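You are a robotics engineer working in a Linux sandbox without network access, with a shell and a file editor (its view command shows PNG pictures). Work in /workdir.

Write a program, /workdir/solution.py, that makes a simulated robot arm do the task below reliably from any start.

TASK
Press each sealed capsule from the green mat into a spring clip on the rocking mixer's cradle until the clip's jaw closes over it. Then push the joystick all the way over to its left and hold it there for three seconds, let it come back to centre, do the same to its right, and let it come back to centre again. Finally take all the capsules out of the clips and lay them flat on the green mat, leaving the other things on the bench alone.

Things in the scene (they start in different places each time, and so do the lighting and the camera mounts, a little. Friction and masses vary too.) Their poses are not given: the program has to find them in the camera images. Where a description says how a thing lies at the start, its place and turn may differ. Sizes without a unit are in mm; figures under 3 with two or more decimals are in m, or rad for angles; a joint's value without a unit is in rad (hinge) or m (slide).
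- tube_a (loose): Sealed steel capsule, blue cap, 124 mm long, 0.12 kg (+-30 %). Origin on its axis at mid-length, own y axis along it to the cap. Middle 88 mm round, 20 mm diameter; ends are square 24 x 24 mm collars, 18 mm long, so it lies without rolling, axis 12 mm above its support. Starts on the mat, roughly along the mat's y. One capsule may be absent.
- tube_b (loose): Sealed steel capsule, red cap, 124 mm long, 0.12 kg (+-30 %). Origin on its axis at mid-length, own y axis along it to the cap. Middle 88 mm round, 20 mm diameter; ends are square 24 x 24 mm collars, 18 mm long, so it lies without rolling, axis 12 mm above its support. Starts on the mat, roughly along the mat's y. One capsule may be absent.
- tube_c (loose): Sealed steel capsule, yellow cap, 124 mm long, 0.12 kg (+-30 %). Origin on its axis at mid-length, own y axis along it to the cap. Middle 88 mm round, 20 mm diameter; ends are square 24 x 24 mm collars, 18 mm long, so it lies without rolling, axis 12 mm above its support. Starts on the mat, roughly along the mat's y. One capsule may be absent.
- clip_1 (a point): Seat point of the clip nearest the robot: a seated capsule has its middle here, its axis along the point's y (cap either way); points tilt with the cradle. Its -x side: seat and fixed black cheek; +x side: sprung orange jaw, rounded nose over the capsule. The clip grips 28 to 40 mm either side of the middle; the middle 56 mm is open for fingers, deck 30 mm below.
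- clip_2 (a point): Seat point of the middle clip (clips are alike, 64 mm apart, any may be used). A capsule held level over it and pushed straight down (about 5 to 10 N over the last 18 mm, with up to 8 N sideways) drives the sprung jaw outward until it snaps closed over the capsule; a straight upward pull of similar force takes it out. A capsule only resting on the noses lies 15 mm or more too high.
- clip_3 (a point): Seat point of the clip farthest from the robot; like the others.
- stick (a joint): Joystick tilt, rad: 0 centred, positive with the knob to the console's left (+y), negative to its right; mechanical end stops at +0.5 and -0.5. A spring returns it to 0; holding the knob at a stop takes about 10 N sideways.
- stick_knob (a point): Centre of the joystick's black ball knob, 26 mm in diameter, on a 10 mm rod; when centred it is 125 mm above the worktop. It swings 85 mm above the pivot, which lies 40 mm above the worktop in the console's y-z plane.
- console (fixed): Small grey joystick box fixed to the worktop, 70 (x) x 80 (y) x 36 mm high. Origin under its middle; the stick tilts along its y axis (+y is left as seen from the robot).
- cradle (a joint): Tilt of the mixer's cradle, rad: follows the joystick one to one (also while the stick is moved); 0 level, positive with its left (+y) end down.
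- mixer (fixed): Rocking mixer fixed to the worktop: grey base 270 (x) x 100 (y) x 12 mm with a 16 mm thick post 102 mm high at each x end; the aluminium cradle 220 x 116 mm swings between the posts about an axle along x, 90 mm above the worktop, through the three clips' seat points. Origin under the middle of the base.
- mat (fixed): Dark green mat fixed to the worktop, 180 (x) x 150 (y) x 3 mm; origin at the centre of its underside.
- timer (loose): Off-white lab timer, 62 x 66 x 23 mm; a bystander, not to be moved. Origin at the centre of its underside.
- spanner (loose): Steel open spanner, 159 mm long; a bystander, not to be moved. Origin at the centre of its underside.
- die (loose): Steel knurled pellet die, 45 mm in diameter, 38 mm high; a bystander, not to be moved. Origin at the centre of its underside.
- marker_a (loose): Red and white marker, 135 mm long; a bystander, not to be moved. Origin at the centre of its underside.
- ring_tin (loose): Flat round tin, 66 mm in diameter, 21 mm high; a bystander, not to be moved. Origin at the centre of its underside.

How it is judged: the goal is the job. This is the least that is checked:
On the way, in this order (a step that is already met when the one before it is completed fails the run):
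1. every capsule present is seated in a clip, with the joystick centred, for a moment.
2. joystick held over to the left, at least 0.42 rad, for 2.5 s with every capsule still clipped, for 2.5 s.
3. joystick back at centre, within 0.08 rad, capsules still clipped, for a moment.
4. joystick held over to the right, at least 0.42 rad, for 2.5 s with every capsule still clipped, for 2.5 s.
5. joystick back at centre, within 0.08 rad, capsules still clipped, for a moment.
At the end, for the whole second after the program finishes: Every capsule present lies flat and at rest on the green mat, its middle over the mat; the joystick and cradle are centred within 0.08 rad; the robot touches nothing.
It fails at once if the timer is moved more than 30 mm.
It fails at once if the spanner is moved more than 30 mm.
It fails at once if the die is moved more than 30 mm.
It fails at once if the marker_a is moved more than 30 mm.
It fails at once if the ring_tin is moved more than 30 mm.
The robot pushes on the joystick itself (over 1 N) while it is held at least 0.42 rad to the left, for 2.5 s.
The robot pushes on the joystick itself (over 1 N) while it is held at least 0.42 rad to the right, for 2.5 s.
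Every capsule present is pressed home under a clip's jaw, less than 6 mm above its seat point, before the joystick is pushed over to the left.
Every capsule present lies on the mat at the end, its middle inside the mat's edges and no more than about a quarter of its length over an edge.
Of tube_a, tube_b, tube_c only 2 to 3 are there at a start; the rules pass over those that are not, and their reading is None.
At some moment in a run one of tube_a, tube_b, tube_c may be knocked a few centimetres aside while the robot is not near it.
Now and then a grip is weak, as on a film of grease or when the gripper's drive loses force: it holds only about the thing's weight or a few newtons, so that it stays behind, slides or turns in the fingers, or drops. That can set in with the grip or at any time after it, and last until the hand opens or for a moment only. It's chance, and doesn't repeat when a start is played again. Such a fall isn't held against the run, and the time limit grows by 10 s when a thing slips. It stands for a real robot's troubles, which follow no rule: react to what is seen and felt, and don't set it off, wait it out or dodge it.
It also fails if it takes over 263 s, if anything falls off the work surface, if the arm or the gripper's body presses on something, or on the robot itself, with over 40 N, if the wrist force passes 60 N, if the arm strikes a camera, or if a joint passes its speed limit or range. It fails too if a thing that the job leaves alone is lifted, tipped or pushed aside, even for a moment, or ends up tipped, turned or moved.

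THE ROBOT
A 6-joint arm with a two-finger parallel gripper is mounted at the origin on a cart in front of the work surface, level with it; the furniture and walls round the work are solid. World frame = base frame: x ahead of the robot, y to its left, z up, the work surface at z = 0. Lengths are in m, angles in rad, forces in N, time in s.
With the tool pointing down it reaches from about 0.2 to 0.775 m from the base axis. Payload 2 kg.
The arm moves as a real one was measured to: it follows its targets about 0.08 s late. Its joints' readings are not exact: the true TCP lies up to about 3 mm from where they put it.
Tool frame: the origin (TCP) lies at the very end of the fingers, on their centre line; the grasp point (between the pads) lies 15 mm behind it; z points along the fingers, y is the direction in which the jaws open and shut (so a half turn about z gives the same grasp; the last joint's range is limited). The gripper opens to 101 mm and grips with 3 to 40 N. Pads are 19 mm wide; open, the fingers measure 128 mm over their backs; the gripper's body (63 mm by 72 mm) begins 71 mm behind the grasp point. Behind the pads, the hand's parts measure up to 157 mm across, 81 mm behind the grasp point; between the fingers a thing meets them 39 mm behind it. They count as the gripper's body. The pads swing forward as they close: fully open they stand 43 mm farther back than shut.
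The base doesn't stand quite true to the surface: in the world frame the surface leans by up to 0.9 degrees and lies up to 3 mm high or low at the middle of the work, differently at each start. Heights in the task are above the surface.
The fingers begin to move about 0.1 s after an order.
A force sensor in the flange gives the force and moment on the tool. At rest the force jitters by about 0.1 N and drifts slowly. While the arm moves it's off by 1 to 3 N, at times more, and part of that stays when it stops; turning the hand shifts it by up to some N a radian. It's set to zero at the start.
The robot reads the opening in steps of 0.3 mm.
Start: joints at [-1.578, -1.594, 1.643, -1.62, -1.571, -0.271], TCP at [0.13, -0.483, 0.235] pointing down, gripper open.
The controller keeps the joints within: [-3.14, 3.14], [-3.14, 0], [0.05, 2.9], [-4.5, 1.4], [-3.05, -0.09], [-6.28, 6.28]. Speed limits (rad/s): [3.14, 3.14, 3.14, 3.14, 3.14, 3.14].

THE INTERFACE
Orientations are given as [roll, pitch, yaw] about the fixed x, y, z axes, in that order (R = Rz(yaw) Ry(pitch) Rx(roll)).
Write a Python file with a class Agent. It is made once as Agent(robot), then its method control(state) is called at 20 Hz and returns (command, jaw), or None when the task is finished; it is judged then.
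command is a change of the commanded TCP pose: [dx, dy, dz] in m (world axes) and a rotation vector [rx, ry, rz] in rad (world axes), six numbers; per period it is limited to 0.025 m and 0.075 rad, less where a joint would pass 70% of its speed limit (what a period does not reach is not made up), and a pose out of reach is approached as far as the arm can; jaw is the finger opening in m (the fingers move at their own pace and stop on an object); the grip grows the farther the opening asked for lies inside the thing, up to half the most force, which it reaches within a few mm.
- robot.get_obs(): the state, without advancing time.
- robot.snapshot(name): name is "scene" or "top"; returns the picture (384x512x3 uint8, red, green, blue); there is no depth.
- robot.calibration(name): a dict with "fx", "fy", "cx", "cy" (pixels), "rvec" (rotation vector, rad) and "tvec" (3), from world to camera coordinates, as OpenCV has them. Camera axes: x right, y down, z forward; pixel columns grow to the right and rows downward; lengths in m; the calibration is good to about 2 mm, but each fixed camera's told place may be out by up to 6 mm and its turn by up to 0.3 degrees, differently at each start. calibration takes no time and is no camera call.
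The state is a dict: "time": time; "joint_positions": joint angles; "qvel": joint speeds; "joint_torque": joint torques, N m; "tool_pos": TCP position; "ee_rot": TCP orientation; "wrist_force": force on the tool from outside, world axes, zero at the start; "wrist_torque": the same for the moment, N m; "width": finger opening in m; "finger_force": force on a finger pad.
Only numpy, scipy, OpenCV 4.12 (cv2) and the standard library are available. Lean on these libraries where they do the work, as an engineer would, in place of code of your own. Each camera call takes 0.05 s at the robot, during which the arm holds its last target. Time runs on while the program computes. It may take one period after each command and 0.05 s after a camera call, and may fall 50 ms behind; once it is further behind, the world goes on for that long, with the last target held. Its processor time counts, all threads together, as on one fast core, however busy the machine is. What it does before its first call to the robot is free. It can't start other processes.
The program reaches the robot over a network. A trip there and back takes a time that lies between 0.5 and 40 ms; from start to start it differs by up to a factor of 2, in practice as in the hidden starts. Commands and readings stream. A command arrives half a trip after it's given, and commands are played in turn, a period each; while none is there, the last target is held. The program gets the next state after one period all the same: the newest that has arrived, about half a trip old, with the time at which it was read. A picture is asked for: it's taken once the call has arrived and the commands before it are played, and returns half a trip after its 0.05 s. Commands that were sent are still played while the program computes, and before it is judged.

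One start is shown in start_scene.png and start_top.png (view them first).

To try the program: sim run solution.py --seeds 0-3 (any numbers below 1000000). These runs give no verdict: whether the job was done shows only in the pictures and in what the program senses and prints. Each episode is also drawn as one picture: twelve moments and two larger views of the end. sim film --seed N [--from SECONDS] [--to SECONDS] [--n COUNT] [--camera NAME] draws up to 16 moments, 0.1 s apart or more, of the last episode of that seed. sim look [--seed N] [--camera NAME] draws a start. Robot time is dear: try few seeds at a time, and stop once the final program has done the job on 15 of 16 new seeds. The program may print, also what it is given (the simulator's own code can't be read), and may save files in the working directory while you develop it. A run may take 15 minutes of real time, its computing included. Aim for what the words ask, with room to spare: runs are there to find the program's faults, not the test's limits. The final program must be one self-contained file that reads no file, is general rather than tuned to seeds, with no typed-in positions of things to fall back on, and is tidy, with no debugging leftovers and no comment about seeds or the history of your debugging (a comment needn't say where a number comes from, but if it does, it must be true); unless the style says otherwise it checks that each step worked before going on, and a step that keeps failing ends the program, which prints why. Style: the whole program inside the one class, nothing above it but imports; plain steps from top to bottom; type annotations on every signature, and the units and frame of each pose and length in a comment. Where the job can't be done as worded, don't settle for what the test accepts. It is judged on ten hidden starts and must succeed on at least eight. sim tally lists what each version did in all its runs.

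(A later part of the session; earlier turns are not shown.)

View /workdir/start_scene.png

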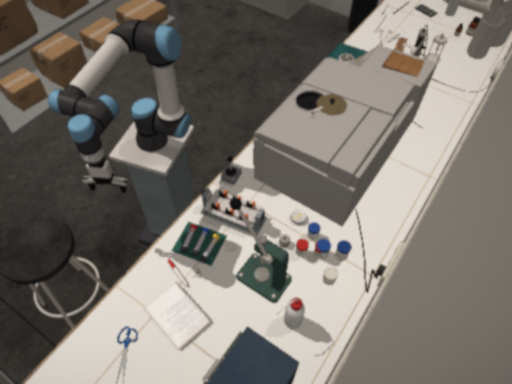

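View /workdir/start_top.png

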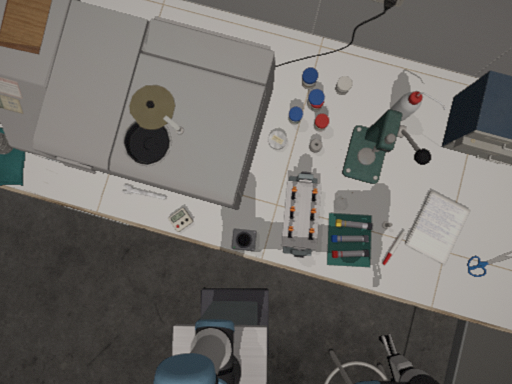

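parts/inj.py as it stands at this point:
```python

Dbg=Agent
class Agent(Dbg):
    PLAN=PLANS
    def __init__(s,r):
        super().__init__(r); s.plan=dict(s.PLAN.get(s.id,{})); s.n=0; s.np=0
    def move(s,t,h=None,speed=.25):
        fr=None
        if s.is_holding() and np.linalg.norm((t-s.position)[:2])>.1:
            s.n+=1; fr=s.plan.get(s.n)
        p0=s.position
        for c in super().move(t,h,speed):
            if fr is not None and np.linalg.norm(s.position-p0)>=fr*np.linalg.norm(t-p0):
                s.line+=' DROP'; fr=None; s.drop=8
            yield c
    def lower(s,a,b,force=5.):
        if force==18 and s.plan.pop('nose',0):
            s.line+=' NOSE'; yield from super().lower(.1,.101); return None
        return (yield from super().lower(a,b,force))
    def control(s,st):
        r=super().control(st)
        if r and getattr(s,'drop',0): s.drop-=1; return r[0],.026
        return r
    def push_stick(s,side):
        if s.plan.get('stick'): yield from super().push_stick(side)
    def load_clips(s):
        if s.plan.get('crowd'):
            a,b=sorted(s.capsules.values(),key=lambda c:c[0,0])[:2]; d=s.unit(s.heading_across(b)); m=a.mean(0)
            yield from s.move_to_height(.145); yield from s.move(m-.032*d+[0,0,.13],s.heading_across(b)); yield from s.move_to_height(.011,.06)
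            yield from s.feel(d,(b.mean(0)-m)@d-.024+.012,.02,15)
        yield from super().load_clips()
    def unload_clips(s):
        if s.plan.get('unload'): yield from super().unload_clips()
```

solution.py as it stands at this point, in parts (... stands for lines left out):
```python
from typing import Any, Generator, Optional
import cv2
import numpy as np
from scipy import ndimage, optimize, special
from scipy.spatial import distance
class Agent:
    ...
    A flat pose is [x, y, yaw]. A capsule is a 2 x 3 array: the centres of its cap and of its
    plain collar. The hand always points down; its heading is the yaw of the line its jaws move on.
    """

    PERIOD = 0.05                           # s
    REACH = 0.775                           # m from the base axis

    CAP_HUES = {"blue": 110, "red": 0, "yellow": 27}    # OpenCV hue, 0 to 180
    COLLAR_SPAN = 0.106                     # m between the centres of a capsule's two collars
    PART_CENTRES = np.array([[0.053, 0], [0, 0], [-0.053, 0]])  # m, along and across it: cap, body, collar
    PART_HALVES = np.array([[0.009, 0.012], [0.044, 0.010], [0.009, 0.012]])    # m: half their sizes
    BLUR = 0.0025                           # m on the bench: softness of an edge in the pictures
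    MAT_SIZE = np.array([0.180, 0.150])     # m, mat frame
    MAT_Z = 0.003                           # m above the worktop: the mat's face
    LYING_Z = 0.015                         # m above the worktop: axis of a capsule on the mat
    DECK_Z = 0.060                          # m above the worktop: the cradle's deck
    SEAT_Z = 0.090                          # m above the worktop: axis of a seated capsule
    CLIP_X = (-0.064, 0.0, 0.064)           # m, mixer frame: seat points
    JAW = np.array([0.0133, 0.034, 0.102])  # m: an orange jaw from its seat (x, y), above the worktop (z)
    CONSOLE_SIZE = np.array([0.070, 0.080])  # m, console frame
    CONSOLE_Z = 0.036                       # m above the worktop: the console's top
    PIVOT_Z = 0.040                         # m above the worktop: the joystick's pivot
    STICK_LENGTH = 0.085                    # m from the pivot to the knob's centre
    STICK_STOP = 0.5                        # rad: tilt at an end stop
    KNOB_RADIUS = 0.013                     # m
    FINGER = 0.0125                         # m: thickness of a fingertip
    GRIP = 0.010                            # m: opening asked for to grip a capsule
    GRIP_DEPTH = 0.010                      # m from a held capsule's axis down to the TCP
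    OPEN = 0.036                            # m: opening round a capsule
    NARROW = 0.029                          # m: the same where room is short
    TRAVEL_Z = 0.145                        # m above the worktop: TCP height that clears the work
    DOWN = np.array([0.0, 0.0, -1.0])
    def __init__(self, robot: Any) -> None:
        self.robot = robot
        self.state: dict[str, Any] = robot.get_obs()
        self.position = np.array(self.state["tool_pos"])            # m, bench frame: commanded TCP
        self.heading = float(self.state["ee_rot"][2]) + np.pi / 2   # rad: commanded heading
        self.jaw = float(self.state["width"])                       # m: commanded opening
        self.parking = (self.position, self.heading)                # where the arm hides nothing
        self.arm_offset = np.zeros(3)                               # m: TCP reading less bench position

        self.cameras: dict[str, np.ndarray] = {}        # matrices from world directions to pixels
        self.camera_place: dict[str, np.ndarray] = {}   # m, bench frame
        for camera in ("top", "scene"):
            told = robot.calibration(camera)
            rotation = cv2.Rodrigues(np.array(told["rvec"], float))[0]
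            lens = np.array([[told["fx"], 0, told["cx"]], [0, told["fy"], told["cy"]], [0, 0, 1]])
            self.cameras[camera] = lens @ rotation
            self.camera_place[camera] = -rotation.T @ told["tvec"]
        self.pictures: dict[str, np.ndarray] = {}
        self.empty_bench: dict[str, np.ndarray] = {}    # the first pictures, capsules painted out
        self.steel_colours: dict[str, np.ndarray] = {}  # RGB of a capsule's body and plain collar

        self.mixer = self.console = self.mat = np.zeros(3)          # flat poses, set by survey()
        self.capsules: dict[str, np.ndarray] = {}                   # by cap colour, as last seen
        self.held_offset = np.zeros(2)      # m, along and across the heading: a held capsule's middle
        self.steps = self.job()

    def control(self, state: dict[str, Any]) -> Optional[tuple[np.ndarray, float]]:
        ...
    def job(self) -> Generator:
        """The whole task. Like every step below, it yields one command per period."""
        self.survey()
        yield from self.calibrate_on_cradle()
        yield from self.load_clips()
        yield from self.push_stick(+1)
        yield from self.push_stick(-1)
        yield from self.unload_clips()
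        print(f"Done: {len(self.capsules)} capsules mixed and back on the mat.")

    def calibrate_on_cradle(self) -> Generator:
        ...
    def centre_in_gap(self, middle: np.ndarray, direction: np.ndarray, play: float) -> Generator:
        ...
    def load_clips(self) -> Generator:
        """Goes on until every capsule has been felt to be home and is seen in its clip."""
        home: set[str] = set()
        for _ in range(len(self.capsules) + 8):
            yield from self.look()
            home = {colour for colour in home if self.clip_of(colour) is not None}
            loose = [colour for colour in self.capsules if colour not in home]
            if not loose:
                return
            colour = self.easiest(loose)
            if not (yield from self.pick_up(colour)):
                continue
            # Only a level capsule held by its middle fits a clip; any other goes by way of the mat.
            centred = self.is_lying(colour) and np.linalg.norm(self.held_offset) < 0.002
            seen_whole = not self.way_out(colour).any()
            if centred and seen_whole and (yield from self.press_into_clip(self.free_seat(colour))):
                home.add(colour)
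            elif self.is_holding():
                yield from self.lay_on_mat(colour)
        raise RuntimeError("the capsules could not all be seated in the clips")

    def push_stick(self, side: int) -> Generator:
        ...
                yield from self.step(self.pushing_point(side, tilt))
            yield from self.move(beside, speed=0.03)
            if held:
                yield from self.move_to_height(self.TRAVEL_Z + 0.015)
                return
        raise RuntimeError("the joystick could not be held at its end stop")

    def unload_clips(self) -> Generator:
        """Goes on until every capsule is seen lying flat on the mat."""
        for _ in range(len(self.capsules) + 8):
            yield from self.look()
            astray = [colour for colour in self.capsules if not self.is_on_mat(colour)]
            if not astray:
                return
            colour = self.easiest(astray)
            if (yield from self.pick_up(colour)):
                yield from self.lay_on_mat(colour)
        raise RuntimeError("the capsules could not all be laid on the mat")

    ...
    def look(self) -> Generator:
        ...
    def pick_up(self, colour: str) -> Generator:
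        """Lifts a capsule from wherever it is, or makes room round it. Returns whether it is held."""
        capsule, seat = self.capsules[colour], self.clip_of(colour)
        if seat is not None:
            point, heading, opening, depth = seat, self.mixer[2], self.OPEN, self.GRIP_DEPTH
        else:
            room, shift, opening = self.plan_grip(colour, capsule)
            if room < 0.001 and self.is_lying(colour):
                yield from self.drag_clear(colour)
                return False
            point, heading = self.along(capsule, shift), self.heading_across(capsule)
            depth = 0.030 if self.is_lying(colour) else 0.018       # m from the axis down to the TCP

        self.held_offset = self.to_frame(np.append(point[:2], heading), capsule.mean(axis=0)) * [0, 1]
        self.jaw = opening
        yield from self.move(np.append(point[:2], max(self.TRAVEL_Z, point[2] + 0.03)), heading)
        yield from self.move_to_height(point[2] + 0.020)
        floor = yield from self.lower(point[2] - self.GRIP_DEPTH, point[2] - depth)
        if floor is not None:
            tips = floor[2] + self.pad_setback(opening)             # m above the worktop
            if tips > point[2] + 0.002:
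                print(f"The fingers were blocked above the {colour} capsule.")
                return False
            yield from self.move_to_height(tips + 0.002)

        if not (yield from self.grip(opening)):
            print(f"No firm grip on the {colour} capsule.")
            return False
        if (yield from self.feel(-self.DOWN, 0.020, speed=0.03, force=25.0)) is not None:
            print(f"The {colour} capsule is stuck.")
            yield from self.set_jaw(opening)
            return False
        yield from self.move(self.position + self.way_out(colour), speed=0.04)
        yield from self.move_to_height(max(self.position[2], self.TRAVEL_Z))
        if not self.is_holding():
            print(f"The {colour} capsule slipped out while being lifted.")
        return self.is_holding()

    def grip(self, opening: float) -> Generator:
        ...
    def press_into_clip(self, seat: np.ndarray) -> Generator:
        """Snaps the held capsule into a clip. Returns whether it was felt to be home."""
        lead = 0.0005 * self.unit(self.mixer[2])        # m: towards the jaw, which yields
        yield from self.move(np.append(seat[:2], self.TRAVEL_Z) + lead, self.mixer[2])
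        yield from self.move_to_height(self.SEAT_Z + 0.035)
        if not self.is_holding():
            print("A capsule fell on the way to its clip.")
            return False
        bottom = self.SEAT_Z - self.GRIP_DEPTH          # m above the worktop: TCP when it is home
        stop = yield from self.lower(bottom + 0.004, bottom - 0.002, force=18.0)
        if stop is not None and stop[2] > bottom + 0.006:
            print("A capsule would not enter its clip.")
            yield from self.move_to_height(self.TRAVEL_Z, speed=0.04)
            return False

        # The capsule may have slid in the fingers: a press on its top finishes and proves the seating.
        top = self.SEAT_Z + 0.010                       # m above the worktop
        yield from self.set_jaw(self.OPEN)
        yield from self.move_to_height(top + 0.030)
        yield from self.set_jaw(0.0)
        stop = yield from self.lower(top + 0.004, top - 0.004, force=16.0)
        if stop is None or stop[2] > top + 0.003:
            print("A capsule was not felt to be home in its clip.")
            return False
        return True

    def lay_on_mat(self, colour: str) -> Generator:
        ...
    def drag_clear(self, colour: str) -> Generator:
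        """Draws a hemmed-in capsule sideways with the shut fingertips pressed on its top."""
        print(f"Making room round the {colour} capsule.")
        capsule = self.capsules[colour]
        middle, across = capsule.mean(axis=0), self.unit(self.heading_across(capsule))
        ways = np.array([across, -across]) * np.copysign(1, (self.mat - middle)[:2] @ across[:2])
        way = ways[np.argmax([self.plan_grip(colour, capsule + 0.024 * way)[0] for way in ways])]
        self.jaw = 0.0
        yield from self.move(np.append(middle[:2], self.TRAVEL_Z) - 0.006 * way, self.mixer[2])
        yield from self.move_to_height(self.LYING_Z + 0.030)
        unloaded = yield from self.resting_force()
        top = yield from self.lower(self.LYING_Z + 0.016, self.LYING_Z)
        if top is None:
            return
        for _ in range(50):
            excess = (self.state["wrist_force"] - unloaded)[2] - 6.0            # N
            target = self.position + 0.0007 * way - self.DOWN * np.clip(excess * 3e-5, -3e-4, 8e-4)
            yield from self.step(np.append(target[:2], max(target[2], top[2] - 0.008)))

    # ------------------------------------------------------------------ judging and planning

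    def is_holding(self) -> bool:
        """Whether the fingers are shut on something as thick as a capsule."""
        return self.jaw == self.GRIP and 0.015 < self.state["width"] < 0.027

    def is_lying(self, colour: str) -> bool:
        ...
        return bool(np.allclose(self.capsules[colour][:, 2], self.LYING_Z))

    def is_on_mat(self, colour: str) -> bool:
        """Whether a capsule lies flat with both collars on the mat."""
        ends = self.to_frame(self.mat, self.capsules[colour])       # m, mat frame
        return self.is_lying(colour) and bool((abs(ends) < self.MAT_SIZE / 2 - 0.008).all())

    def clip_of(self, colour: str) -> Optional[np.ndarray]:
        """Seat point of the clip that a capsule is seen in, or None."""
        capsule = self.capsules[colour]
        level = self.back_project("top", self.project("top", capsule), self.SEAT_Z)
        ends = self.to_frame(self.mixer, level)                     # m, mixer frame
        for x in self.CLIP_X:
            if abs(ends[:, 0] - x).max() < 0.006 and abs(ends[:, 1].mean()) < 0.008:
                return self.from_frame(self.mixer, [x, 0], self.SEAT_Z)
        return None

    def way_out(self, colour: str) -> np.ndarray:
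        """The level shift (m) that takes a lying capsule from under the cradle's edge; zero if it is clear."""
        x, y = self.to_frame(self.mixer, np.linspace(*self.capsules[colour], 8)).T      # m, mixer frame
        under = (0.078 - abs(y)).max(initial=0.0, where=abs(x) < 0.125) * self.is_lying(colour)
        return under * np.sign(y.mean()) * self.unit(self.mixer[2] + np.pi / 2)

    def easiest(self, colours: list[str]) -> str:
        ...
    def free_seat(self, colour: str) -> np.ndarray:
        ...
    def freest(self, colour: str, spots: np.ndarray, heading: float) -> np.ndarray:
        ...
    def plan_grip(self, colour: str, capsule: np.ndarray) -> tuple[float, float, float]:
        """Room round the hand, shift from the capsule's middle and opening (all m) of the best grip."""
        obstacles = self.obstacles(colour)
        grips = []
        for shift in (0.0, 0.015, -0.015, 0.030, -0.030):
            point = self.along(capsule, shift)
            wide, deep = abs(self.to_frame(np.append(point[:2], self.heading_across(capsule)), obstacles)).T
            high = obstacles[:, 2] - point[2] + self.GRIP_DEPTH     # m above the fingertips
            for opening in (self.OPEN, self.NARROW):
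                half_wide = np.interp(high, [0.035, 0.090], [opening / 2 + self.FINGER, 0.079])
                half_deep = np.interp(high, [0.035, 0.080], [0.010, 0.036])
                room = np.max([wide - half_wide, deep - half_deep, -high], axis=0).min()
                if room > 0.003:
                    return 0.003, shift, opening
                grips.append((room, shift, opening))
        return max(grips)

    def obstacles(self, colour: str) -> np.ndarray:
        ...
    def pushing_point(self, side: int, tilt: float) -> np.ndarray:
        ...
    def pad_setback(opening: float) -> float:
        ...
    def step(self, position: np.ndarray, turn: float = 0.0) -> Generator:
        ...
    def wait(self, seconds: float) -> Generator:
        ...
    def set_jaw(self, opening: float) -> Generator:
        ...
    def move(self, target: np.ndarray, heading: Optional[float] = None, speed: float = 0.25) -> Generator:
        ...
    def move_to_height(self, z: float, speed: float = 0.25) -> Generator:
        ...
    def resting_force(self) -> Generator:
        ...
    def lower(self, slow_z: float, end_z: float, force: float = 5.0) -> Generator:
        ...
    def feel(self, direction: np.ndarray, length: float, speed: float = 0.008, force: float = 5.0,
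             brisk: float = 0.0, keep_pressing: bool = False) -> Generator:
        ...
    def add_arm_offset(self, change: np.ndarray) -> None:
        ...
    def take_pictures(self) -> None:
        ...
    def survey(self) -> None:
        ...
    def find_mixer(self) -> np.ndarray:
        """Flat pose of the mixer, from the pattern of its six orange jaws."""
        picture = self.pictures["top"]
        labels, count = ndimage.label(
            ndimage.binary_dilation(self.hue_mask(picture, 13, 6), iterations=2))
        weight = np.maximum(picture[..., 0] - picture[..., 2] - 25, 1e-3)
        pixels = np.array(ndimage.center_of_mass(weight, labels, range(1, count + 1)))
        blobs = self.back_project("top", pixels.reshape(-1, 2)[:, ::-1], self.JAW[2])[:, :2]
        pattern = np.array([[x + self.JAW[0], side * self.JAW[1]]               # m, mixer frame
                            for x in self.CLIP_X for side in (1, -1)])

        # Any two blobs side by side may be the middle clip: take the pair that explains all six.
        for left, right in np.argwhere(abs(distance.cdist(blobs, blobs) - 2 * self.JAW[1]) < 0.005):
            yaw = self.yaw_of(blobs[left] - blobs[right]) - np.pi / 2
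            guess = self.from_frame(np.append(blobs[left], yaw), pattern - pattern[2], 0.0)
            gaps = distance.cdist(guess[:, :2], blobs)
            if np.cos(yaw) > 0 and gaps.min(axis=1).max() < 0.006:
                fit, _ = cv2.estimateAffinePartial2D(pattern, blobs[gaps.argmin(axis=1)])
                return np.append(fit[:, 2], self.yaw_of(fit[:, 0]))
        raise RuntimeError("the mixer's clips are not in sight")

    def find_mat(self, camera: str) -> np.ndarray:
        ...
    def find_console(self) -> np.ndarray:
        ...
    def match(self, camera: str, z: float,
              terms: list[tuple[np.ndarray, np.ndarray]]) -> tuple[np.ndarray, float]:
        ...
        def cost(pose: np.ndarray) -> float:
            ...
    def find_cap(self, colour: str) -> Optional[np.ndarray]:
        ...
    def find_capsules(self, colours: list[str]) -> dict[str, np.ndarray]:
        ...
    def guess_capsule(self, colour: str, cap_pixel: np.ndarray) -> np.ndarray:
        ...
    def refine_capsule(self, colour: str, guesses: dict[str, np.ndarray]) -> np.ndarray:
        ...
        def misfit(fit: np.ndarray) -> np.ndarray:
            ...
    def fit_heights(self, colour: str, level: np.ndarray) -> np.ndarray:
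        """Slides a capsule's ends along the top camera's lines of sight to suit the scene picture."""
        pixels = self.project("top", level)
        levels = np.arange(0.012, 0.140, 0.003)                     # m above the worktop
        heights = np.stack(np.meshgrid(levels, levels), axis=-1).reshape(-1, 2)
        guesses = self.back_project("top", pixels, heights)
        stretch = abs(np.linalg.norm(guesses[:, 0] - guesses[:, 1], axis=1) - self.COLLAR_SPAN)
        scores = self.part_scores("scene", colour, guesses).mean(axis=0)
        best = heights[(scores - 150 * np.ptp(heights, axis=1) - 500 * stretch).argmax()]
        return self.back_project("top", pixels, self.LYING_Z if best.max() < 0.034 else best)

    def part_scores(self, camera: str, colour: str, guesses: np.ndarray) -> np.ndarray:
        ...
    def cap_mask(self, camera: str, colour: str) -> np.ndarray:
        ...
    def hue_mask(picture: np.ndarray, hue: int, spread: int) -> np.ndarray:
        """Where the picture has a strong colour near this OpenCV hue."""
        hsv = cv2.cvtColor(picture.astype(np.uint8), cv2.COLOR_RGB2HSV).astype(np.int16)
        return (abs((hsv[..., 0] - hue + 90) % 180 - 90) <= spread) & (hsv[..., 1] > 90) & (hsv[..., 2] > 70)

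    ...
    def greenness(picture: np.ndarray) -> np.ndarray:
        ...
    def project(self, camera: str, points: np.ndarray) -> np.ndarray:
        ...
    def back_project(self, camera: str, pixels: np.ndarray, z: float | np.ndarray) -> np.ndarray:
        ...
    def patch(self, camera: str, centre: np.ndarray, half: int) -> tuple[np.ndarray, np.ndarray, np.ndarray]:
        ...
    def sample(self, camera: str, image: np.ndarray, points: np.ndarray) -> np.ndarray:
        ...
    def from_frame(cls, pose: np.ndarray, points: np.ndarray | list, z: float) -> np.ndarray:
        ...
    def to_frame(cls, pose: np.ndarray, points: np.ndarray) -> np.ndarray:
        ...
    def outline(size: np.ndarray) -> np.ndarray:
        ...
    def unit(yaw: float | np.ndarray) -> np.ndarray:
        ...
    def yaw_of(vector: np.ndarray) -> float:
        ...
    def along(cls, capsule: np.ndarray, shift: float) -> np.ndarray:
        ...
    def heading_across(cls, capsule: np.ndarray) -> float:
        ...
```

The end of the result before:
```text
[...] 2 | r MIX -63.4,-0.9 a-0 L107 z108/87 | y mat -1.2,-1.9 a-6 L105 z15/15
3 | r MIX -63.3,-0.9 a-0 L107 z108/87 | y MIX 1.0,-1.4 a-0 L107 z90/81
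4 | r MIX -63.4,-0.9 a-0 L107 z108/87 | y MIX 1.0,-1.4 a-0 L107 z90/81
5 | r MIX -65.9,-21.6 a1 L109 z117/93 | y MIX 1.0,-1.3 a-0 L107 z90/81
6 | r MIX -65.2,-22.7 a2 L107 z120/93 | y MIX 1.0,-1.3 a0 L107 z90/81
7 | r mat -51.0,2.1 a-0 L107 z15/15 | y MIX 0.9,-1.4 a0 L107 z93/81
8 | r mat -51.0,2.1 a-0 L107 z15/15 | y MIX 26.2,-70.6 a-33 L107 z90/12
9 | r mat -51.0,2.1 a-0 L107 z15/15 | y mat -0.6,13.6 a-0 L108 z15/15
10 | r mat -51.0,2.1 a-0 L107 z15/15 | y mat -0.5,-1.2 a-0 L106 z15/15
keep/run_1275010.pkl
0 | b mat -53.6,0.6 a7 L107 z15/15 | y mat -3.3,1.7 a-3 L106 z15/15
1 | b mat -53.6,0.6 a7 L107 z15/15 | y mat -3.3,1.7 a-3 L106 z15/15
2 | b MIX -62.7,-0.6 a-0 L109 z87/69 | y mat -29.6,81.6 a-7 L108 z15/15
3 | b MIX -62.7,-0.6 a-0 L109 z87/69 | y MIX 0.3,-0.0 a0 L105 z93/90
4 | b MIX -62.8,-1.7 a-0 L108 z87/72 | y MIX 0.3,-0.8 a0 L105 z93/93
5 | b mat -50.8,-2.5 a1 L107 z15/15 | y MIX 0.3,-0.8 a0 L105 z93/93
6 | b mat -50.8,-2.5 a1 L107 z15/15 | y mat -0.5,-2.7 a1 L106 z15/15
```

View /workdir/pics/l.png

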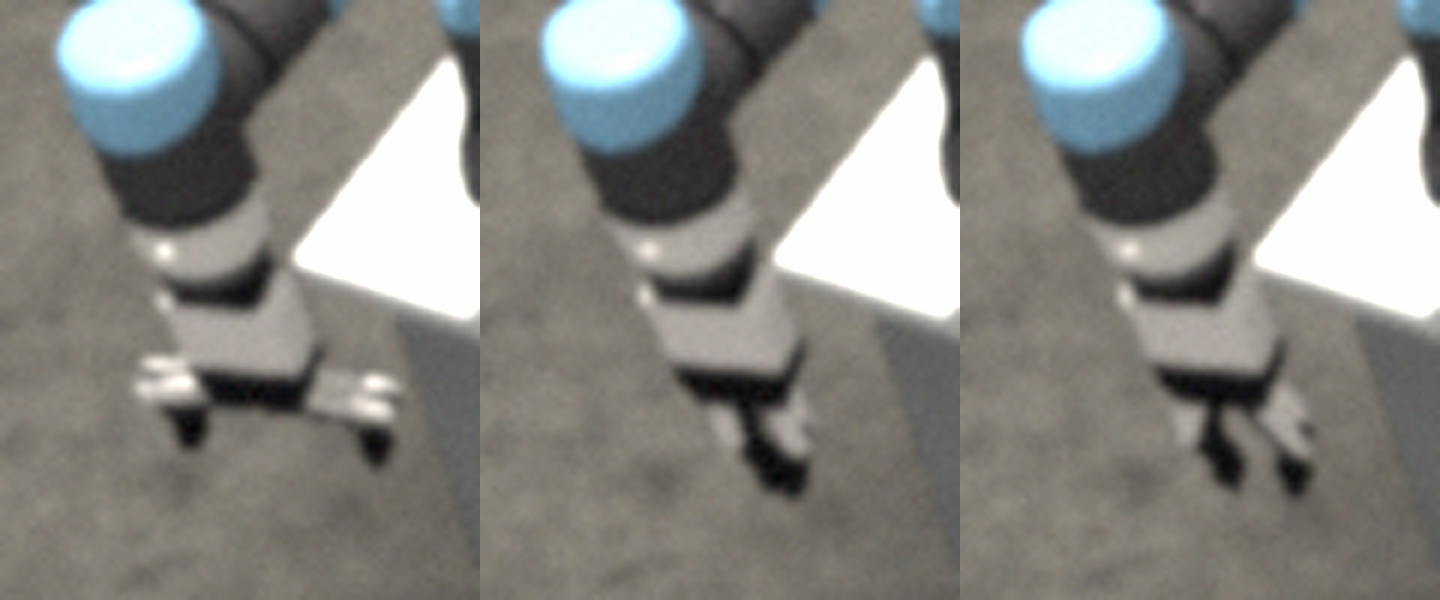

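```bash
cd /workdir; python3 - <<'E'
def rep(s,a,b):
    assert s.count(a)==1,a
    return s.replace(a,b)
s=open('solution.py').read()
s=rep(s,"np.interp(high, [0.035, 0.090], [opening / 2 + self.FINGER, 0.079])","opening / 2 + np.interp(high, [0.026, 0.040], [self.FINGER, 0.030])")
s=rep(s,"np.interp(high, [0.035, 0.080], [0.010, 0.036])","np.interp(high, [0.026, 0.080], [0.010, 0.036])")
s=rep(s,s[s.index("    def clip_of"):s.index("        level = self.back_project")],'''    def clip_of(self, capsule: np.ndarray, slack: float = 0.008) -> Optional[np.ndarray]:
        """Seat point of the clip that a capsule is seen in, within a slack (m) along its axis, or None."""
''')
s=rep(s,"abs(ends[:, 1].mean()) < 0.008","abs(ends[:, 1].mean()) < slack")
s=rep(s,"        capsule, seat = self.capsules[colour], self.clip_of(colour)\n","        capsule = self.capsules[colour]\n        seat = self.clip_of(capsule)\n")
s=s.replace("self.clip_of(colour)","self.clip_of(self.capsules[colour])")
s=rep(s,'''        pixels = self.project("top", level)
''','''        pixels = self.project("top", level)
        if self.clip_of(level) is not None:
            return self.back_project("top", pixels, self.SEAT_Z)
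''')
s=rep(s,'''        yield from self.push_stick(+1)
        yield from self.push_stick(-1)
''','''        yield from self.push_stick(+1)
        yield from self.check_centred()
        yield from self.push_stick(-1)
        yield from self.check_centred()
''')
s=rep(s,'''    def unload_clips(''','''    def check_centred(self) -> Generator:
        """Sees that the knob is back where it stood at first and that the capsules are still clipped."""
        yield from self.look()
        knob = self.from_frame(self.console, [0, 0], self.PIVOT_Z + self.STICK_LENGTH)
        rows, columns, _ = self.patch("scene", knob, 5)
        if abs(self.pictures["scene"] - self.empty_bench["scene"])[rows, columns].mean() > 10:
            raise RuntimeError("the joystick did not come back to centre")
        if any(self.clip_of(capsule, slack=0.014) is None for capsule in self.capsules.values()):
            raise RuntimeError("a capsule came out of its clip while it was rocked")

    def unload_clips(''')
s=rep(s,'''else 0.018       # m from the axis down to the TCP
''','''else 0.016       # m from the axis down to the TCP
        if not self.is_lying(colour):
            # Its height is seen only roughly: after two failures, grip higher, then lower (m).
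            point[2] += (0.0, 0.0, 0.012, -0.012)[self.failed_picks[colour] % 4]
        self.failed_picks[colour] += 1
''')
s=rep(s,"        yield from self.move_to_height(point[2] + 0.020)\n","        yield from self.move_to_height(self.clear_height(colour))\n")
s=rep(s,'''while being lifted.")
        return self.is_holding()''','''while being lifted.")
            return False
        self.failed_picks[colour] = 0
        return True''')
s=rep(s,"        self.held_offset = np.zeros","        self.failed_picks = dict.fromkeys(self.CAP_HUES, 0)         # in a row, by cap colour\n        self.held_offset = np.zeros")
s=rep(s,'''    def way_out(''','''    def clear_height(self, colour: str) -> float:
        """TCP height (m above the worktop) down to which the hand meets nothing over a capsule."""
        capsule = self.capsules[colour]
        by_mixer = abs(self.to_frame(self.mixer, capsule.mean(axis=0))[1]) < 0.125
        return max(capsule[:, 2].max() + 0.020, 0.115 if by_mixer else 0.0)

    def way_out(''')
s=rep(s,s[s.index("        ways = np.array([across"):s.index("    # ------------------------------------------------------------------ judging")],'''        inward = across * np.copysign(1, (self.mat - middle)[:2] @ across[:2])
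        strokes = (0.025, 0.045, -0.025)                # m towards the mat's middle, by preference
        stroke = strokes[np.argmax([self.plan_grip(colour, capsule + by * inward)[0] for by in strokes])]
        way = np.sign(stroke) * inward
        self.jaw = 0.0
        yield from self.move(np.append(middle[:2], self.TRAVEL_Z) - 0.004 * way, self.mixer[2])
        yield from self.move_to_height(self.clear_height(colour))
        unloaded = yield from self.resting_force()
        top = yield from self.lower(self.LYING_Z + 0.016, self.LYING_Z)
        if top is None or top[2] > self.LYING_Z + 0.020:
            return
        pace = 0.0007                                   # m per period
        for _ in range(round((abs(stroke) + 0.008) / pace)):
            excess = (self.state["wrist_force"] - unloaded)[2] - 6.0            # N
            target = self.position + pace * way - self.DOWN * np.clip(excess * 3e-5, -3e-4, 8e-4)
            yield from self.step(np.append(target[:2], max(target[2], top[2] - 0.008)))

''')
s=rep(s,'''        yield from self.move_to_height(self.SEAT_Z + 0.035)
        if not''','''        yield from self.move_to_height(self.SEAT_Z + 0.042)
        if not''')
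s=s.replace("range(len(self.capsules) + 8)","range(len(self.capsules) + self.SPARE_TRIES)")
s=rep(s,"    DOWN = np","    SPARE_TRIES = 9                         # extra rounds for loading, and again for unloading\n    DOWN = np")
open('solution.py','w').write(s)
E
cat > mg.py <<'E'
import pickle,glob,sys,numpy as np,cv2
src=open('solution.py').read().replace('        return self.back_project("top", pixels, self.LYING_Z if','        H.append(best)\n        return self.back_project("top", pixels, self.LYING_Z if')
H=[]; exec(src)
class R:
    def calibration(s,n): return s.c[n]
    def snapshot(s,n): return s.l[s.i][n]
    def get_obs(s): return s.L[0][1]
for f in sys.argv[1:]:
    r=R(); d=pickle.load(open(f,'rb'))
    if isinstance(d,dict): d=({n:d[n+'_cal'] for n in('top','scene')},[{n:d[n][0] for n in('top','scene')}],[(0,d['st'])])
    r.c,r.l,r.L=d; r.i=0; H.clear(); s=Agent(r); s.survey()
    hsv=cv2.cvtColor(r.l[0]['top'],cv2.COLOR_RGB2HSV)
    J=np.rint(s.project('top',s.from_frame(s.mixer,[[x+.012,y] for x in s.CLIP_X for y in(.034,-.034)],.102))).astype(int); J=hsv[J[:,1],J[:,0]]
    K=[];C={k:[] for k in s.capsules}
    for r.i in range(len(r.l)):
        s.take_pictures(); s.find_capsules(list(s.capsules)); hsv=cv2.cvtColor(r.l[r.i]['top'],cv2.COLOR_RGB2HSV)
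        for k in C: u,v=np.rint(s.find_cap(k)).astype(int); h=hsv[v,u].astype(int); h[0]=(h[0]-s.CAP_HUES[k]+90)%180-90; C[k].append(h[:2])
        a,b,_=s.patch('scene',s.from_frame(s.console,[0,0],.125),5); K.append(abs(s.pictures['scene']-s.empty_bench['scene'])[a,b].mean())
    h=np.array(H); h=h[h.max(1)<.06]
    print(f[-11:],'jaw',J.min(0),J.max(0)[0],*['%s %s/%d'%(k[0],np.min(v,0),np.max(v,0)[0]) for k,v in C.items()],'z',h.max(0),'knob %.1f'%max(K))
E
python3 mg.py data/s?.pkl keep/*
```

```text
data/s0.pkl jaw [ 13 187 190] 13 b [ -2 180]/-2 r [  1 195]/1 z [0.018 0.018] knob 0.0
data/s1.pkl jaw [ 12 187 186] 13 b [ -3 168]/-3 r [  1 190]/1 z [0.021 0.021] knob 0.0
data/s2.pkl jaw [ 13 189 189] 14 r [  1 192]/1 y [ -3 162]/-3 z [0.018 0.015] knob 0.0
data/s3.pkl jaw [ 12 176 177] 13 b [ -2 144]/-2 y [ -3 143]/-3 z [0.018 0.018] knob 0.0
data/s4.pkl jaw [ 15 173 172] 19 b [ -3 163]/-3 r [  2 173]/2 y [  4 146]/4 z [0.018 0.018] knob 0.0
data/s5.pkl jaw [ 15 179 171] 18 r [  2 168]/2 y [  4 132]/4 z [0.021 0.018] knob 0.0
data/s6.pkl jaw [ 14 140 161] 18 r [  1 153]/1 y [  3 120]/3 z [0.018 0.018] knob 0.0
data/s7.pkl jaw [ 14 181 162] 17 b [ -1 177]/-1 r [  1 180]/1 y [  3 145]/3 z [0.021 0.018] knob 0.0
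1166151.pkl jaw [ 13 189 189] 14 r [  1 190]/1 y [ -3 162]/-3 z [0.018 0.015] knob 1.3
1243992.pkl jaw [ 15 173 172] 19 b [ -3 163]/-3 r [  1 170]/2 y [  1 144]/4 z [0.021 0.021] knob 2.5
1258436.pkl jaw [ 15 179 171] 18 r [  1 168]/2 y [ -1 132]/4 z [0.021 0.018] knob 2.8
1275010.pkl jaw [ 12 176 177] 13 b [ -2 144]/-2 y [ -3 142]/-3 z [0.021 0.018] knob 1.2
```

```bash
cd /workdir; sed -i 's/hue_mask(picture, 13, 6)/hue_mask(picture, 17, 10)/; s/hsv\[..., 1\] > 90/hsv[..., 1] > 78/; s/"blue": 110, "red": 0/"blue": 108, "red": 1/' solution.py; python3 mg.py data/s?.pkl | wc -l
(cat solution.py parts/dbg.py; echo "PLANS={'1243992':{1:.3},'1506795':{1:.42,4:.7}}"; cat parts/inj.py) > inj.py; sim run inj.py --seeds 4,7;  cat solution.py parts/dbg.py > dev.py; sim run dev.py --seeds 10-13
```

```text
8
seed 4: ran (121.03 s, 2.58 s of it while the program computed)
  peaks (forces smoothed over 0.04 s; joint_speed as a share of its limit): {'wrist_N': 20.93, 'joint_speed': 0.44}
  printed:
    t0 | b mat 5.7,8.9 a-2 L107 z15/15 | r mat 54.9,8.9 a2 L107 z15/15 | y mat -53.1,5.0 a-5 L106 z15/15
           z64.7 [-89.   0.] [98.6  0. ] [-16.1 -19.8] [-16.1  13.7]
    t20 | b mat 5.7,8.9 a-2 L107 z15/15 | r mat 54.9,8.9 a2 L107 z15/15 | y mat -53.1,5.0 a-5 L106 z15/15
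    A capsule fell on the way to its clip.
           z0.1 - DROP [weak=True t27.7 w22.7 f0.0]
    t31 | b mat 20.9,106.1 a-93 L106 z15/15 | r mat 52.8,-0.0 a2 L108 z15/15 | y mat -53.1,5.0 a-5 L106 z15/15
           [weak=False t30.7 w9.9 f0.0] z-0.1 - - z99.1
    t50 | b mat 20.9,106.1 a-93 L106 z15/15 | r MIX 63.7,0.1 a-0 L105 z90/90 | y mat -53.1,5.0 a-5 L106 z15/15
           z0.4 - z80.1 z99.6
    t69 | b mat 21.0,106.6 a-94 L106 z15/15 | r MIX 63.7,0.1 a-0 L105 z90/90 | y MIX -63.8,0.1 a-0 L105 z90/90
    Making room round the blue capsule.
           z22.3
    t84 | b mat 17.7,78.6 a-89 L106 z15/15 | r MIX 63.7,0.1 a-0 L105 z90/90 | y MIX -63.9,0.1 a-0 L105 z90/90
    Making room round the blue capsule.
           z24.9
    t98 | b mat 18.5,49.8 a-90 L108 z15/15 | r MIX 63.7,0.1 a-0 L105 z90/90 | y MIX -63.9,0.1 a-0 L105 z90/90
           z-0.3 - z79.7 z99.4
    t118 | b MIX -0.1,-1.3 a-180 L106 z90/90 | r MIX 63.7,0.1 a-0 L105 z90/90 | y MIX -63.9,0.1 a-0 L105 z90/90
    t119 | b MIX -0.1,-1.3 a-180 L106 z90/90 | r MIX 63.7,0.1 a-0 L105 z90/90 | y MIX -63.9,0.1 a-0 L105 z90/90
    t119 | b MIX -0.1,-1.3 a-180 L106 z90/90 | r MIX 63.7,0.1 a-0 L105 z90/90 | y MIX -63.9,0.1 a-0 L105 z90/90
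    Done: 3 capsules mixed and back on the mat.
     | id 1243992 off [ 4.5 -3.4  4.7]
seed 7: ran (152.19 s, 2.98 s of it while the program computed)
  peaks (forces smoothed over 0.04 s; joint_speed as a share of its limit): {'wrist_N': 24.65, 'joint_speed': 0.55}
  printed:
    t0 | b mat 49.8,6.6 a-1 L106 z15/15 | r mat -56.5,-3.6 a2 L107 z15/15 | y mat -4.8,8.7 a-5 L105 z15/15
           z61.5 [-97.1   0. ] [90.7 -0. ] [-16.  -18.5] [-16.1  14.8]
    t20 | b mat 49.8,6.6 a-1 L106 z15/15 | r mat -56.5,-3.6 a2 L107 z15/15 | y mat -4.8,8.7 a-5 L105 z15/15
    A capsule fell on the way to its clip.
           z-2.1 - DROP [weak=True t29.1 w22.7 f0.0]
    t32 | b mat -91.8,97.1 a85 L106 z15/15 | r mat -115.3,-25.2 a-3 L108 z15/15 | y mat -4.6,4.6 a-4 L105 z15/15
    The red capsule slipped out while being lifted.
           [weak=False t32.0 w9.9 f0.0] z-4.3 [weak=True t38.2 w19.0 f11.7] -
    t41 | b mat -91.8,97.0 a85 L106 z15/15 | r mat -113.1,-25.2 a-2 L108 z15/15 | y mat -4.6,4.6 a-4 L105 z15/15
           [weak=False t41.5 w9.9 f0.0] z-4.3 - z82.6 z99.3
    t61 | b mat -91.8,97.1 a85 L106 z15/15 | r MIX 0.2,-1.0 a0 L107 z90/90 | y mat -4.6,4.5 a-4 L105 z15/15
           z-2.8 - z80.3 z100.0
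    t80 | b mat -91.8,97.0 a85 L106 z15/15 | r MIX 0.2,-0.9 a0 L107 z90/90 | y MIX 64.2,-0.2 a1 L106 z90/90
    Making room round the blue capsule.
           z20.0
    t95 | b mat -95.7,49.9 a-221 L108 z15/15 | r MIX 0.1,-1.0 a0 L107 z90/90 | y MIX 64.2,-0.2 a1 L106 z90/90
    A capsule would not enter its clip.
           z-3.6 - DROP [weak=True t108.8 w22.7 f0.0] z104.9 [weak=False t111.2 w10.2 f12.9] [weak=True t111.3 w10.2 f3.7]
    t114 | b MIX -65.3,-14.8 a-175 L107 z93/102 | r MIX 0.1,-1.0 a0 L107 z90/90 | y MIX 64.2,-0.3 a0 L106 z90/90
           [weak=False t114.3 w9.9 f0.0] - - z3.0
    t130 | b mat -51.4,-1.0 a-180 L110 z15/15 | r MIX 0.2,-0.9 a0 L107 z90/90 | y MIX 64.2,-0.3 a1 L106 z90/90
           z-3.3 - - z98.6
    t150 | b MIX -63.7,-0.1 a-180 L108 z90/90 | r MIX 0.1,-1.0 a0 L107 z90/90 | y MIX 64.3,-0.3 a1 L106 z90/90
    t150 | b MIX -63.7,-0.1 a-180 L108 z90/90 | r MIX 0.1,-1.0 a0 L107 z90/90 | y MIX 64.2,-0.3 a1 L106 z90/90
    t151 | b MIX -63.7,-0.1 a-180 L108 z90/90 | r MIX 0.1,-1.0 a0 L107 z90/90 | y MIX 64.2,-0.3 a1 L106 z90/90
    Done: 3 capsules mixed and back on the mat.
     | id 1506795 off [-3.2 -1.7  1.5]
seed 4 drawn, picture: /workdir/pics/film_18_4.png
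seed 7 drawn, picture: /workdir/pics/film_18_7.png
2 run
seed 10: ran (142.96 s, 3.32 s of it while the program computed)
  peaks (forces smoothed over 0.04 s; joint_speed as a share of its limit): {'wrist_N': 20.03, 'joint_speed': 0.39}
  printed:
    t0 | b mat 48.8,5.4 a6 L106 z15/15 | r mat -51.1,3.3 a5 L107 z15/15 | y mat -4.4,2.7 a6 L105 z15/15
           z62.6 [-95.1   0. ] [92.5  0. ] [-16.  -20.8] [-16.1  12.5]
    t20 | b mat 48.7,5.4 a6 L105 z15/15 | r mat -18.4,-1.8 a9 L108 z15/15 | y mat 2.8,1.4 a8 L107 z15/15
           z-0.8 - z80.3 z99.9
    t39 | b MIX -62.9,-0.3 a-0 L106 z90/90 | r mat -6.8,-0.2 a23 L111 z15/15 | y mat -5.6,0.3 a-3 L108 z15/15
    Making room round the yellow capsule.
           z25.4
    t49 | b MIX -63.2,-0.2 a-0 L106 z90/90 | r mat 30.6,-5.1 a10 L108 z15/15 | y MIX -66.8,-41.6 a-187 L110 z90/90
    No firm grip on the yellow capsule.
           - [weak=True t54.4 w9.9 f0.0] [weak=False t54.5 w9.9 f0.0] [weak=True t55.4 w9.9 f0.0] [weak=False t55.5 w9.9 f0.0]
    t58 | b MIX -63.2,-0.2 a-0 L106 z90/90 | r mat 30.6,-5.1 a10 L108 z15/15 | y MIX -66.8,-41.6 a-187 L110 z90/90
    No firm grip on the yellow capsule.
           - [weak=True t64.0 w9.9 f0.0] [weak=False t64.0 w9.9 f0.0] [weak=True t65.0 w9.9 f0.0] [weak=False t65.0 w9.9 f0.0]
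    t68 | b MIX -63.2,-0.2 a-0 L106 z90/90 | r mat 30.6,-5.1 a10 L108 z15/15 | y MIX -66.8,-41.6 a-187 L110 z90/90
    No firm grip on the yellow capsule.
           - [weak=True t72.8 w9.9 f0.0] [weak=False t72.8 w9.9 f0.0] [weak=True t73.8 w9.9 f0.0] [weak=False t73.8 w9.9 f0.0]
    t77 | b MIX -63.2,-0.2 a-0 L106 z90/90 | r mat 30.6,-5.1 a10 L108 z15/15 | y MIX -66.8,-41.6 a-187 L110 z90/90
    No firm grip on the yellow capsule.
           - [weak=True t82.9 w9.9 f0.0] [weak=False t83.0 w9.9 f0.0] [weak=True t83.9 w9.9 f0.0] [weak=False t84.0 w9.9 f0.0]
    t87 | b MIX -63.2,-0.2 a-0 L106 z90/90 | r mat 30.6,-5.1 a10 L108 z15/15 | y MIX -66.8,-41.6 a-187 L110 z90/90
    No firm grip on the yellow capsule.
           - [weak=True t92.5 w9.9 f0.0] [weak=False t92.5 w9.9 f0.0] [weak=True t93.5 w9.9 f0.0] [weak=False t93.5 w9.9 f0.0]
    t96 | b MIX -63.2,-0.2 a-0 L106 z90/90 | r mat 30.6,-5.1 a10 L108 z15/15 | y MIX -66.8,-41.7 a-187 L110 z90/90
    No firm grip on the yellow capsule.
           - [weak=True t102.0 w9.9 f0.0] [weak=False t102.0 w9.9 f0.0] [weak=True t103.0 w9.9 f0.0] [weak=False t103.0 w9.9 f0.0]
    t106 | b MIX -63.2,-0.2 a-0 L106 z90/90 | r mat 30.6,-5.1 a10 L108 z15/15 | y MIX -66.8,-41.6 a-187 L110 z90/90
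    No firm grip on the yellow capsule.
           - [weak=True t110.8 w9.9 f0.0] [weak=False t110.9 w9.9 f0.0] [weak=True t111.8 w9.9 f0.0] [weak=False t111.9 w9.9 f0.0]
    t115 | b MIX -63.2,-0.2 a-0 L106 z90/90 | r mat 30.6,-5.1 a10 L108 z15/15 | y MIX -66.8,-41.7 a-187 L110 z90/90
    No firm grip on the yellow capsule.
           - [weak=True t120.9 w9.9 f0.0] [weak=False t121.0 w9.9 f0.0] [weak=True t121.9 w9.9 f0.0] [weak=False t122.0 w9.9 f0.0]
    t125 | b MIX -63.1,-0.2 a-0 L106 z90/90 | r mat 30.6,-5.1 a10 L108 z15/15 | y MIX -66.8,-41.6 a-187 L110 z90/90
    No firm grip on the yellow capsule.
           - [weak=True t130.5 w9.9 f0.0] [weak=False t130.6 w9.9 f0.0] [weak=True t131.5 w9.9 f0.0] [weak=False t131.6 w9.9 f0.0]
    t134 | b MIX -63.2,-0.2 a-0 L106 z90/90 | r mat 30.6,-5.1 a10 L108 z15/15 | y MIX -66.8,-41.6 a-187 L110 z90/90
    No firm grip on the yellow capsule.
    Stopped: the capsules could not all be seated in the clips.
     - [weak=True t140.1 w9.9 f0.0] [weak=False t140.1 w9.9 f0.0] [weak=True t141.1 w9.9 f0.0] [weak=False t141.1 w9.9 f0.0] | id 1388318 off [-1.6 -4.   2.6]
seed 11: ran (115.99 s, 1.77 s of it while the program computed)
  peaks (forces smoothed over 0.04 s; joint_speed as a share of its limit): {'wrist_N': 23.7, 'joint_speed': 0.35}
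  printed:
    t0 | b mat 49.7,-11.4 a-6 L108 z15/15 | y mat 2.5,7.5 a-2 L108 z15/15
           z58.8 [-87.2   0. ] [100.3  -0. ] [-16.  -17.9] [-16.1  15.6]
    t20 | b mat 49.7,-11.4 a-6 L108 z15/15 | y mat 2.5,7.5 a-2 L108 z15/15
           z0.0 - - z98.9
    t38 | b MIX -64.1,-1.0 a-0 L106 z90/90 | y mat 63.7,22.8 a13 L108 z15/15
           z-0.2 - z79.8 z99.5
    t57 | b MIX -64.0,-1.0 a-0 L106 z90/90 | y MIX -0.1,-0.9 a0 L106 z90/90
           z104.8
    t71 | b MIX -64.0,-1.0 a-0 L106 z90/90 | y MIX -0.1,-0.9 a0 L107 z90/90
           z105.9
    t85 | b MIX -63.9,-1.9 a-0 L106 z90/90 | y MIX -0.0,-2.1 a0 L107 z90/90
    t85 | b MIX -63.9,-1.9 a-0 L106 z90/90 | y MIX -0.0,-2.1 a0 L107 z90/90
           - - z6.0
    t100 | b mat -48.5,-1.3 a-0 L109 z15/15 | y MIX -0.0,-2.1 a0 L107 z90/90
           - - z5.9
    t114 | b mat -48.5,-1.2 a-0 L109 z15/15 | y mat 1.3,-0.9 a1 L109 z15/15
    Done: 2 capsules mixed and back on the mat.
     | id 1380618 off [ 6.6 -0.7 -1.2]
seed 12: ran (163.11 s, 2.81 s of it while the program computed)
  peaks (forces smoothed over 0.04 s; joint_speed as a share of its limit): {'wrist_N': 24.2, 'joint_speed': 0.36}
  printed:
    t0 | b mat -4.3,-12.5 a3 L107 z15/15 | r mat -52.7,3.3 a-5 L108 z15/15 | y mat 48.5,-12.1 a-5 L106 z15/15
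           z62.7 [-94.4   0. ] [93.2  0. ] [-16.1 -22.6] [-16.1  10.9]
    t20 | b mat 39.4,-6.5 a-2 L107 z15/15 | r mat -52.7,3.3 a-5 L108 z15/15 | y mat 62.2,-11.4 a-4 L106 z15/15
           z0.0 - - z98.4
    t39 | b mat 39.3,-6.5 a-2 L107 z15/15 | r MIX -63.6,0.7 a0 L108 z90/90 | y mat 62.2,-11.4 a-4 L106 z15/15
    Making room round the blue capsule.
           z27.1
    t48 | b mat 10.5,-5.7 a-3 L107 z15/15 | r MIX -63.6,0.7 a0 L108 z90/90 | y mat 63.5,-11.2 a-3 L106 z15/15
           z0.9 - z79.8 z99.4
    t67 | b MIX 0.2,1.2 a0 L108 z90/90 | r MIX -63.6,0.7 a0 L108 z90/90 | y mat 63.5,-11.2 a-3 L106 z15/15
           z1.7 - z80.7 z100.4
    t86 | b MIX 0.2,1.2 a0 L108 z90/90 | r MIX -63.6,0.7 a0 L108 z90/90 | y MIX 63.9,0.8 a0 L107 z90/90
           z105.4
    t100 | b MIX 0.3,1.3 a0 L108 z90/90 | r MIX -63.6,0.8 a0 L108 z90/90 | y MIX 63.9,0.8 a0 L107 z90/90
           z105.7
    t115 | b MIX 0.2,-0.6 a0 L108 z90/90 | r MIX -63.5,-0.9 a0 L107 z90/90 | y MIX 63.9,-0.6 a0 L107 z90/90
    t115 | b MIX 0.2,-0.6 a0 L108 z90/90 | r MIX -63.5,-0.9 a0 L107 z90/90 | y MIX 63.9,-0.6 a0 L107 z90/90
           - - z6.6
    t131 | b mat -51.0,-2.1 a0 L108 z15/15 | r MIX -63.5,-0.9 a0 L107 z90/90 | y MIX 63.9,-0.6 a0 L107 z90/90
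           - - z8.0
    t146 | b mat -51.0,-2.1 a0 L108 z15/15 | r mat -0.2,-1.0 a0 L109 z15/15 | y MIX 63.9,-0.6 a0 L107 z90/90
           - - z6.9
    t161 | b mat -51.0,-2.1 a0 L108 z15/15 | r mat -0.2,-1.0 a0 L109 z15/15 | y mat 49.8,-1.9 a-0 L106 z15/15
    Done: 3 capsules mixed and back on the mat.
     | id 1539253 off [-1.2 -5.8  2.7]
seed 13: ran (167.21 s, 2.79 s of it while the program computed)
  peaks (forces smoothed over 0.04 s; joint_speed as a share of its limit): {'wrist_N': 25.38, 'joint_speed': 0.34}
  printed:
    t0 | b mat 0.5,-9.8 a-1 L105 z15/15 | r mat -57.4,-2.7 a-0 L108 z15/15 | y mat 49.7,5.0 a1 L106 z15/15
           z61.4 [-98.8   0. ] [89. -0.] [-16.  -20.2] [-16.1  13.1]
    t21 | b mat 0.4,-9.8 a-1 L105 z15/15 | r mat -57.4,-2.6 a-0 L108 z15/15 | y mat 49.7,5.0 a1 L106 z15/15
           z-1.1 - z79.9 z99.6
    t40 | b MIX -63.0,0.6 a-0 L108 z90/90 | r mat -57.4,-2.6 a-0 L108 z15/15 | y mat 49.7,5.0 a1 L107 z15/15
           z-0.8 - z79.7 z99.4
    t59 | b MIX -63.0,0.7 a-0 L108 z90/90 | r MIX 0.1,1.2 a0 L108 z90/90 | y mat 49.7,5.0 a1 L106 z15/15
           z-1.2 - - z99.1
    t79 | b MIX -63.0,0.7 a-0 L108 z90/90 | r MIX 0.1,1.2 a0 L108 z90/90 | y MIX 63.6,2.4 a0 L110 z90/90
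           z105.4
    t94 | b MIX -63.0,0.6 a-0 L108 z90/90 | r MIX 0.1,1.2 a0 L108 z90/90 | y MIX 63.6,2.4 a0 L110 z90/90
           z105.6
    t108 | b MIX -63.0,-0.6 a-0 L107 z90/90 | r MIX 0.2,-0.5 a0 L109 z90/90 | y MIX 63.6,-0.2 a-0 L107 z90/90
    t109 | b MIX -63.0,-0.6 a-0 L107 z90/90 | r MIX 0.2,-0.5 a0 L109 z90/90 | y MIX 63.6,-0.2 a-0 L107 z90/90
           - - z5.6
    t124 | b mat -51.0,-1.8 a0 L107 z15/15 | r MIX 0.2,-0.5 a0 L109 z90/90 | y MIX 63.6,-0.2 a-0 L107 z90/90
    The red capsule slipped out while being lifted.
           - [weak=True t130.6 w10.5 f5.5] -
    t134 | b mat -51.0,-1.8 a0 L107 z15/15 | r MIX -0.3,-0.2 a0 L108 z90/90 | y MIX 63.6,-0.2 a-0 L107 z90/90
           [weak=False t133.7 w9.9 f0.0] - - z5.5
    t149 | b mat -51.0,-1.8 a0 L107 z15/15 | r mat -0.3,-2.1 a0 L107 z15/15 | y MIX 63.6,-0.2 a-0 L107 z90/90
           - - z5.6
    t166 | b mat -51.0,-1.8 a0 L107 z15/15 | r mat -0.3,-2.1 a0 L107 z15/15 | y mat 50.1,-2.2 a-0 L106 z15/15
    Done: 3 capsules mixed and back on the mat.
     | id 1145641 off [-5.1 -3.3  1.4]
seed 10 drawn, picture: /workdir/pics/film_22_10.png
seed 11 drawn, picture: /workdir/pics/film_22_11.png
seed 12 drawn, picture: /workdir/pics/film_22_12.png
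seed 13 drawn, picture: /workdir/pics/film_22_13.png
4 run
```

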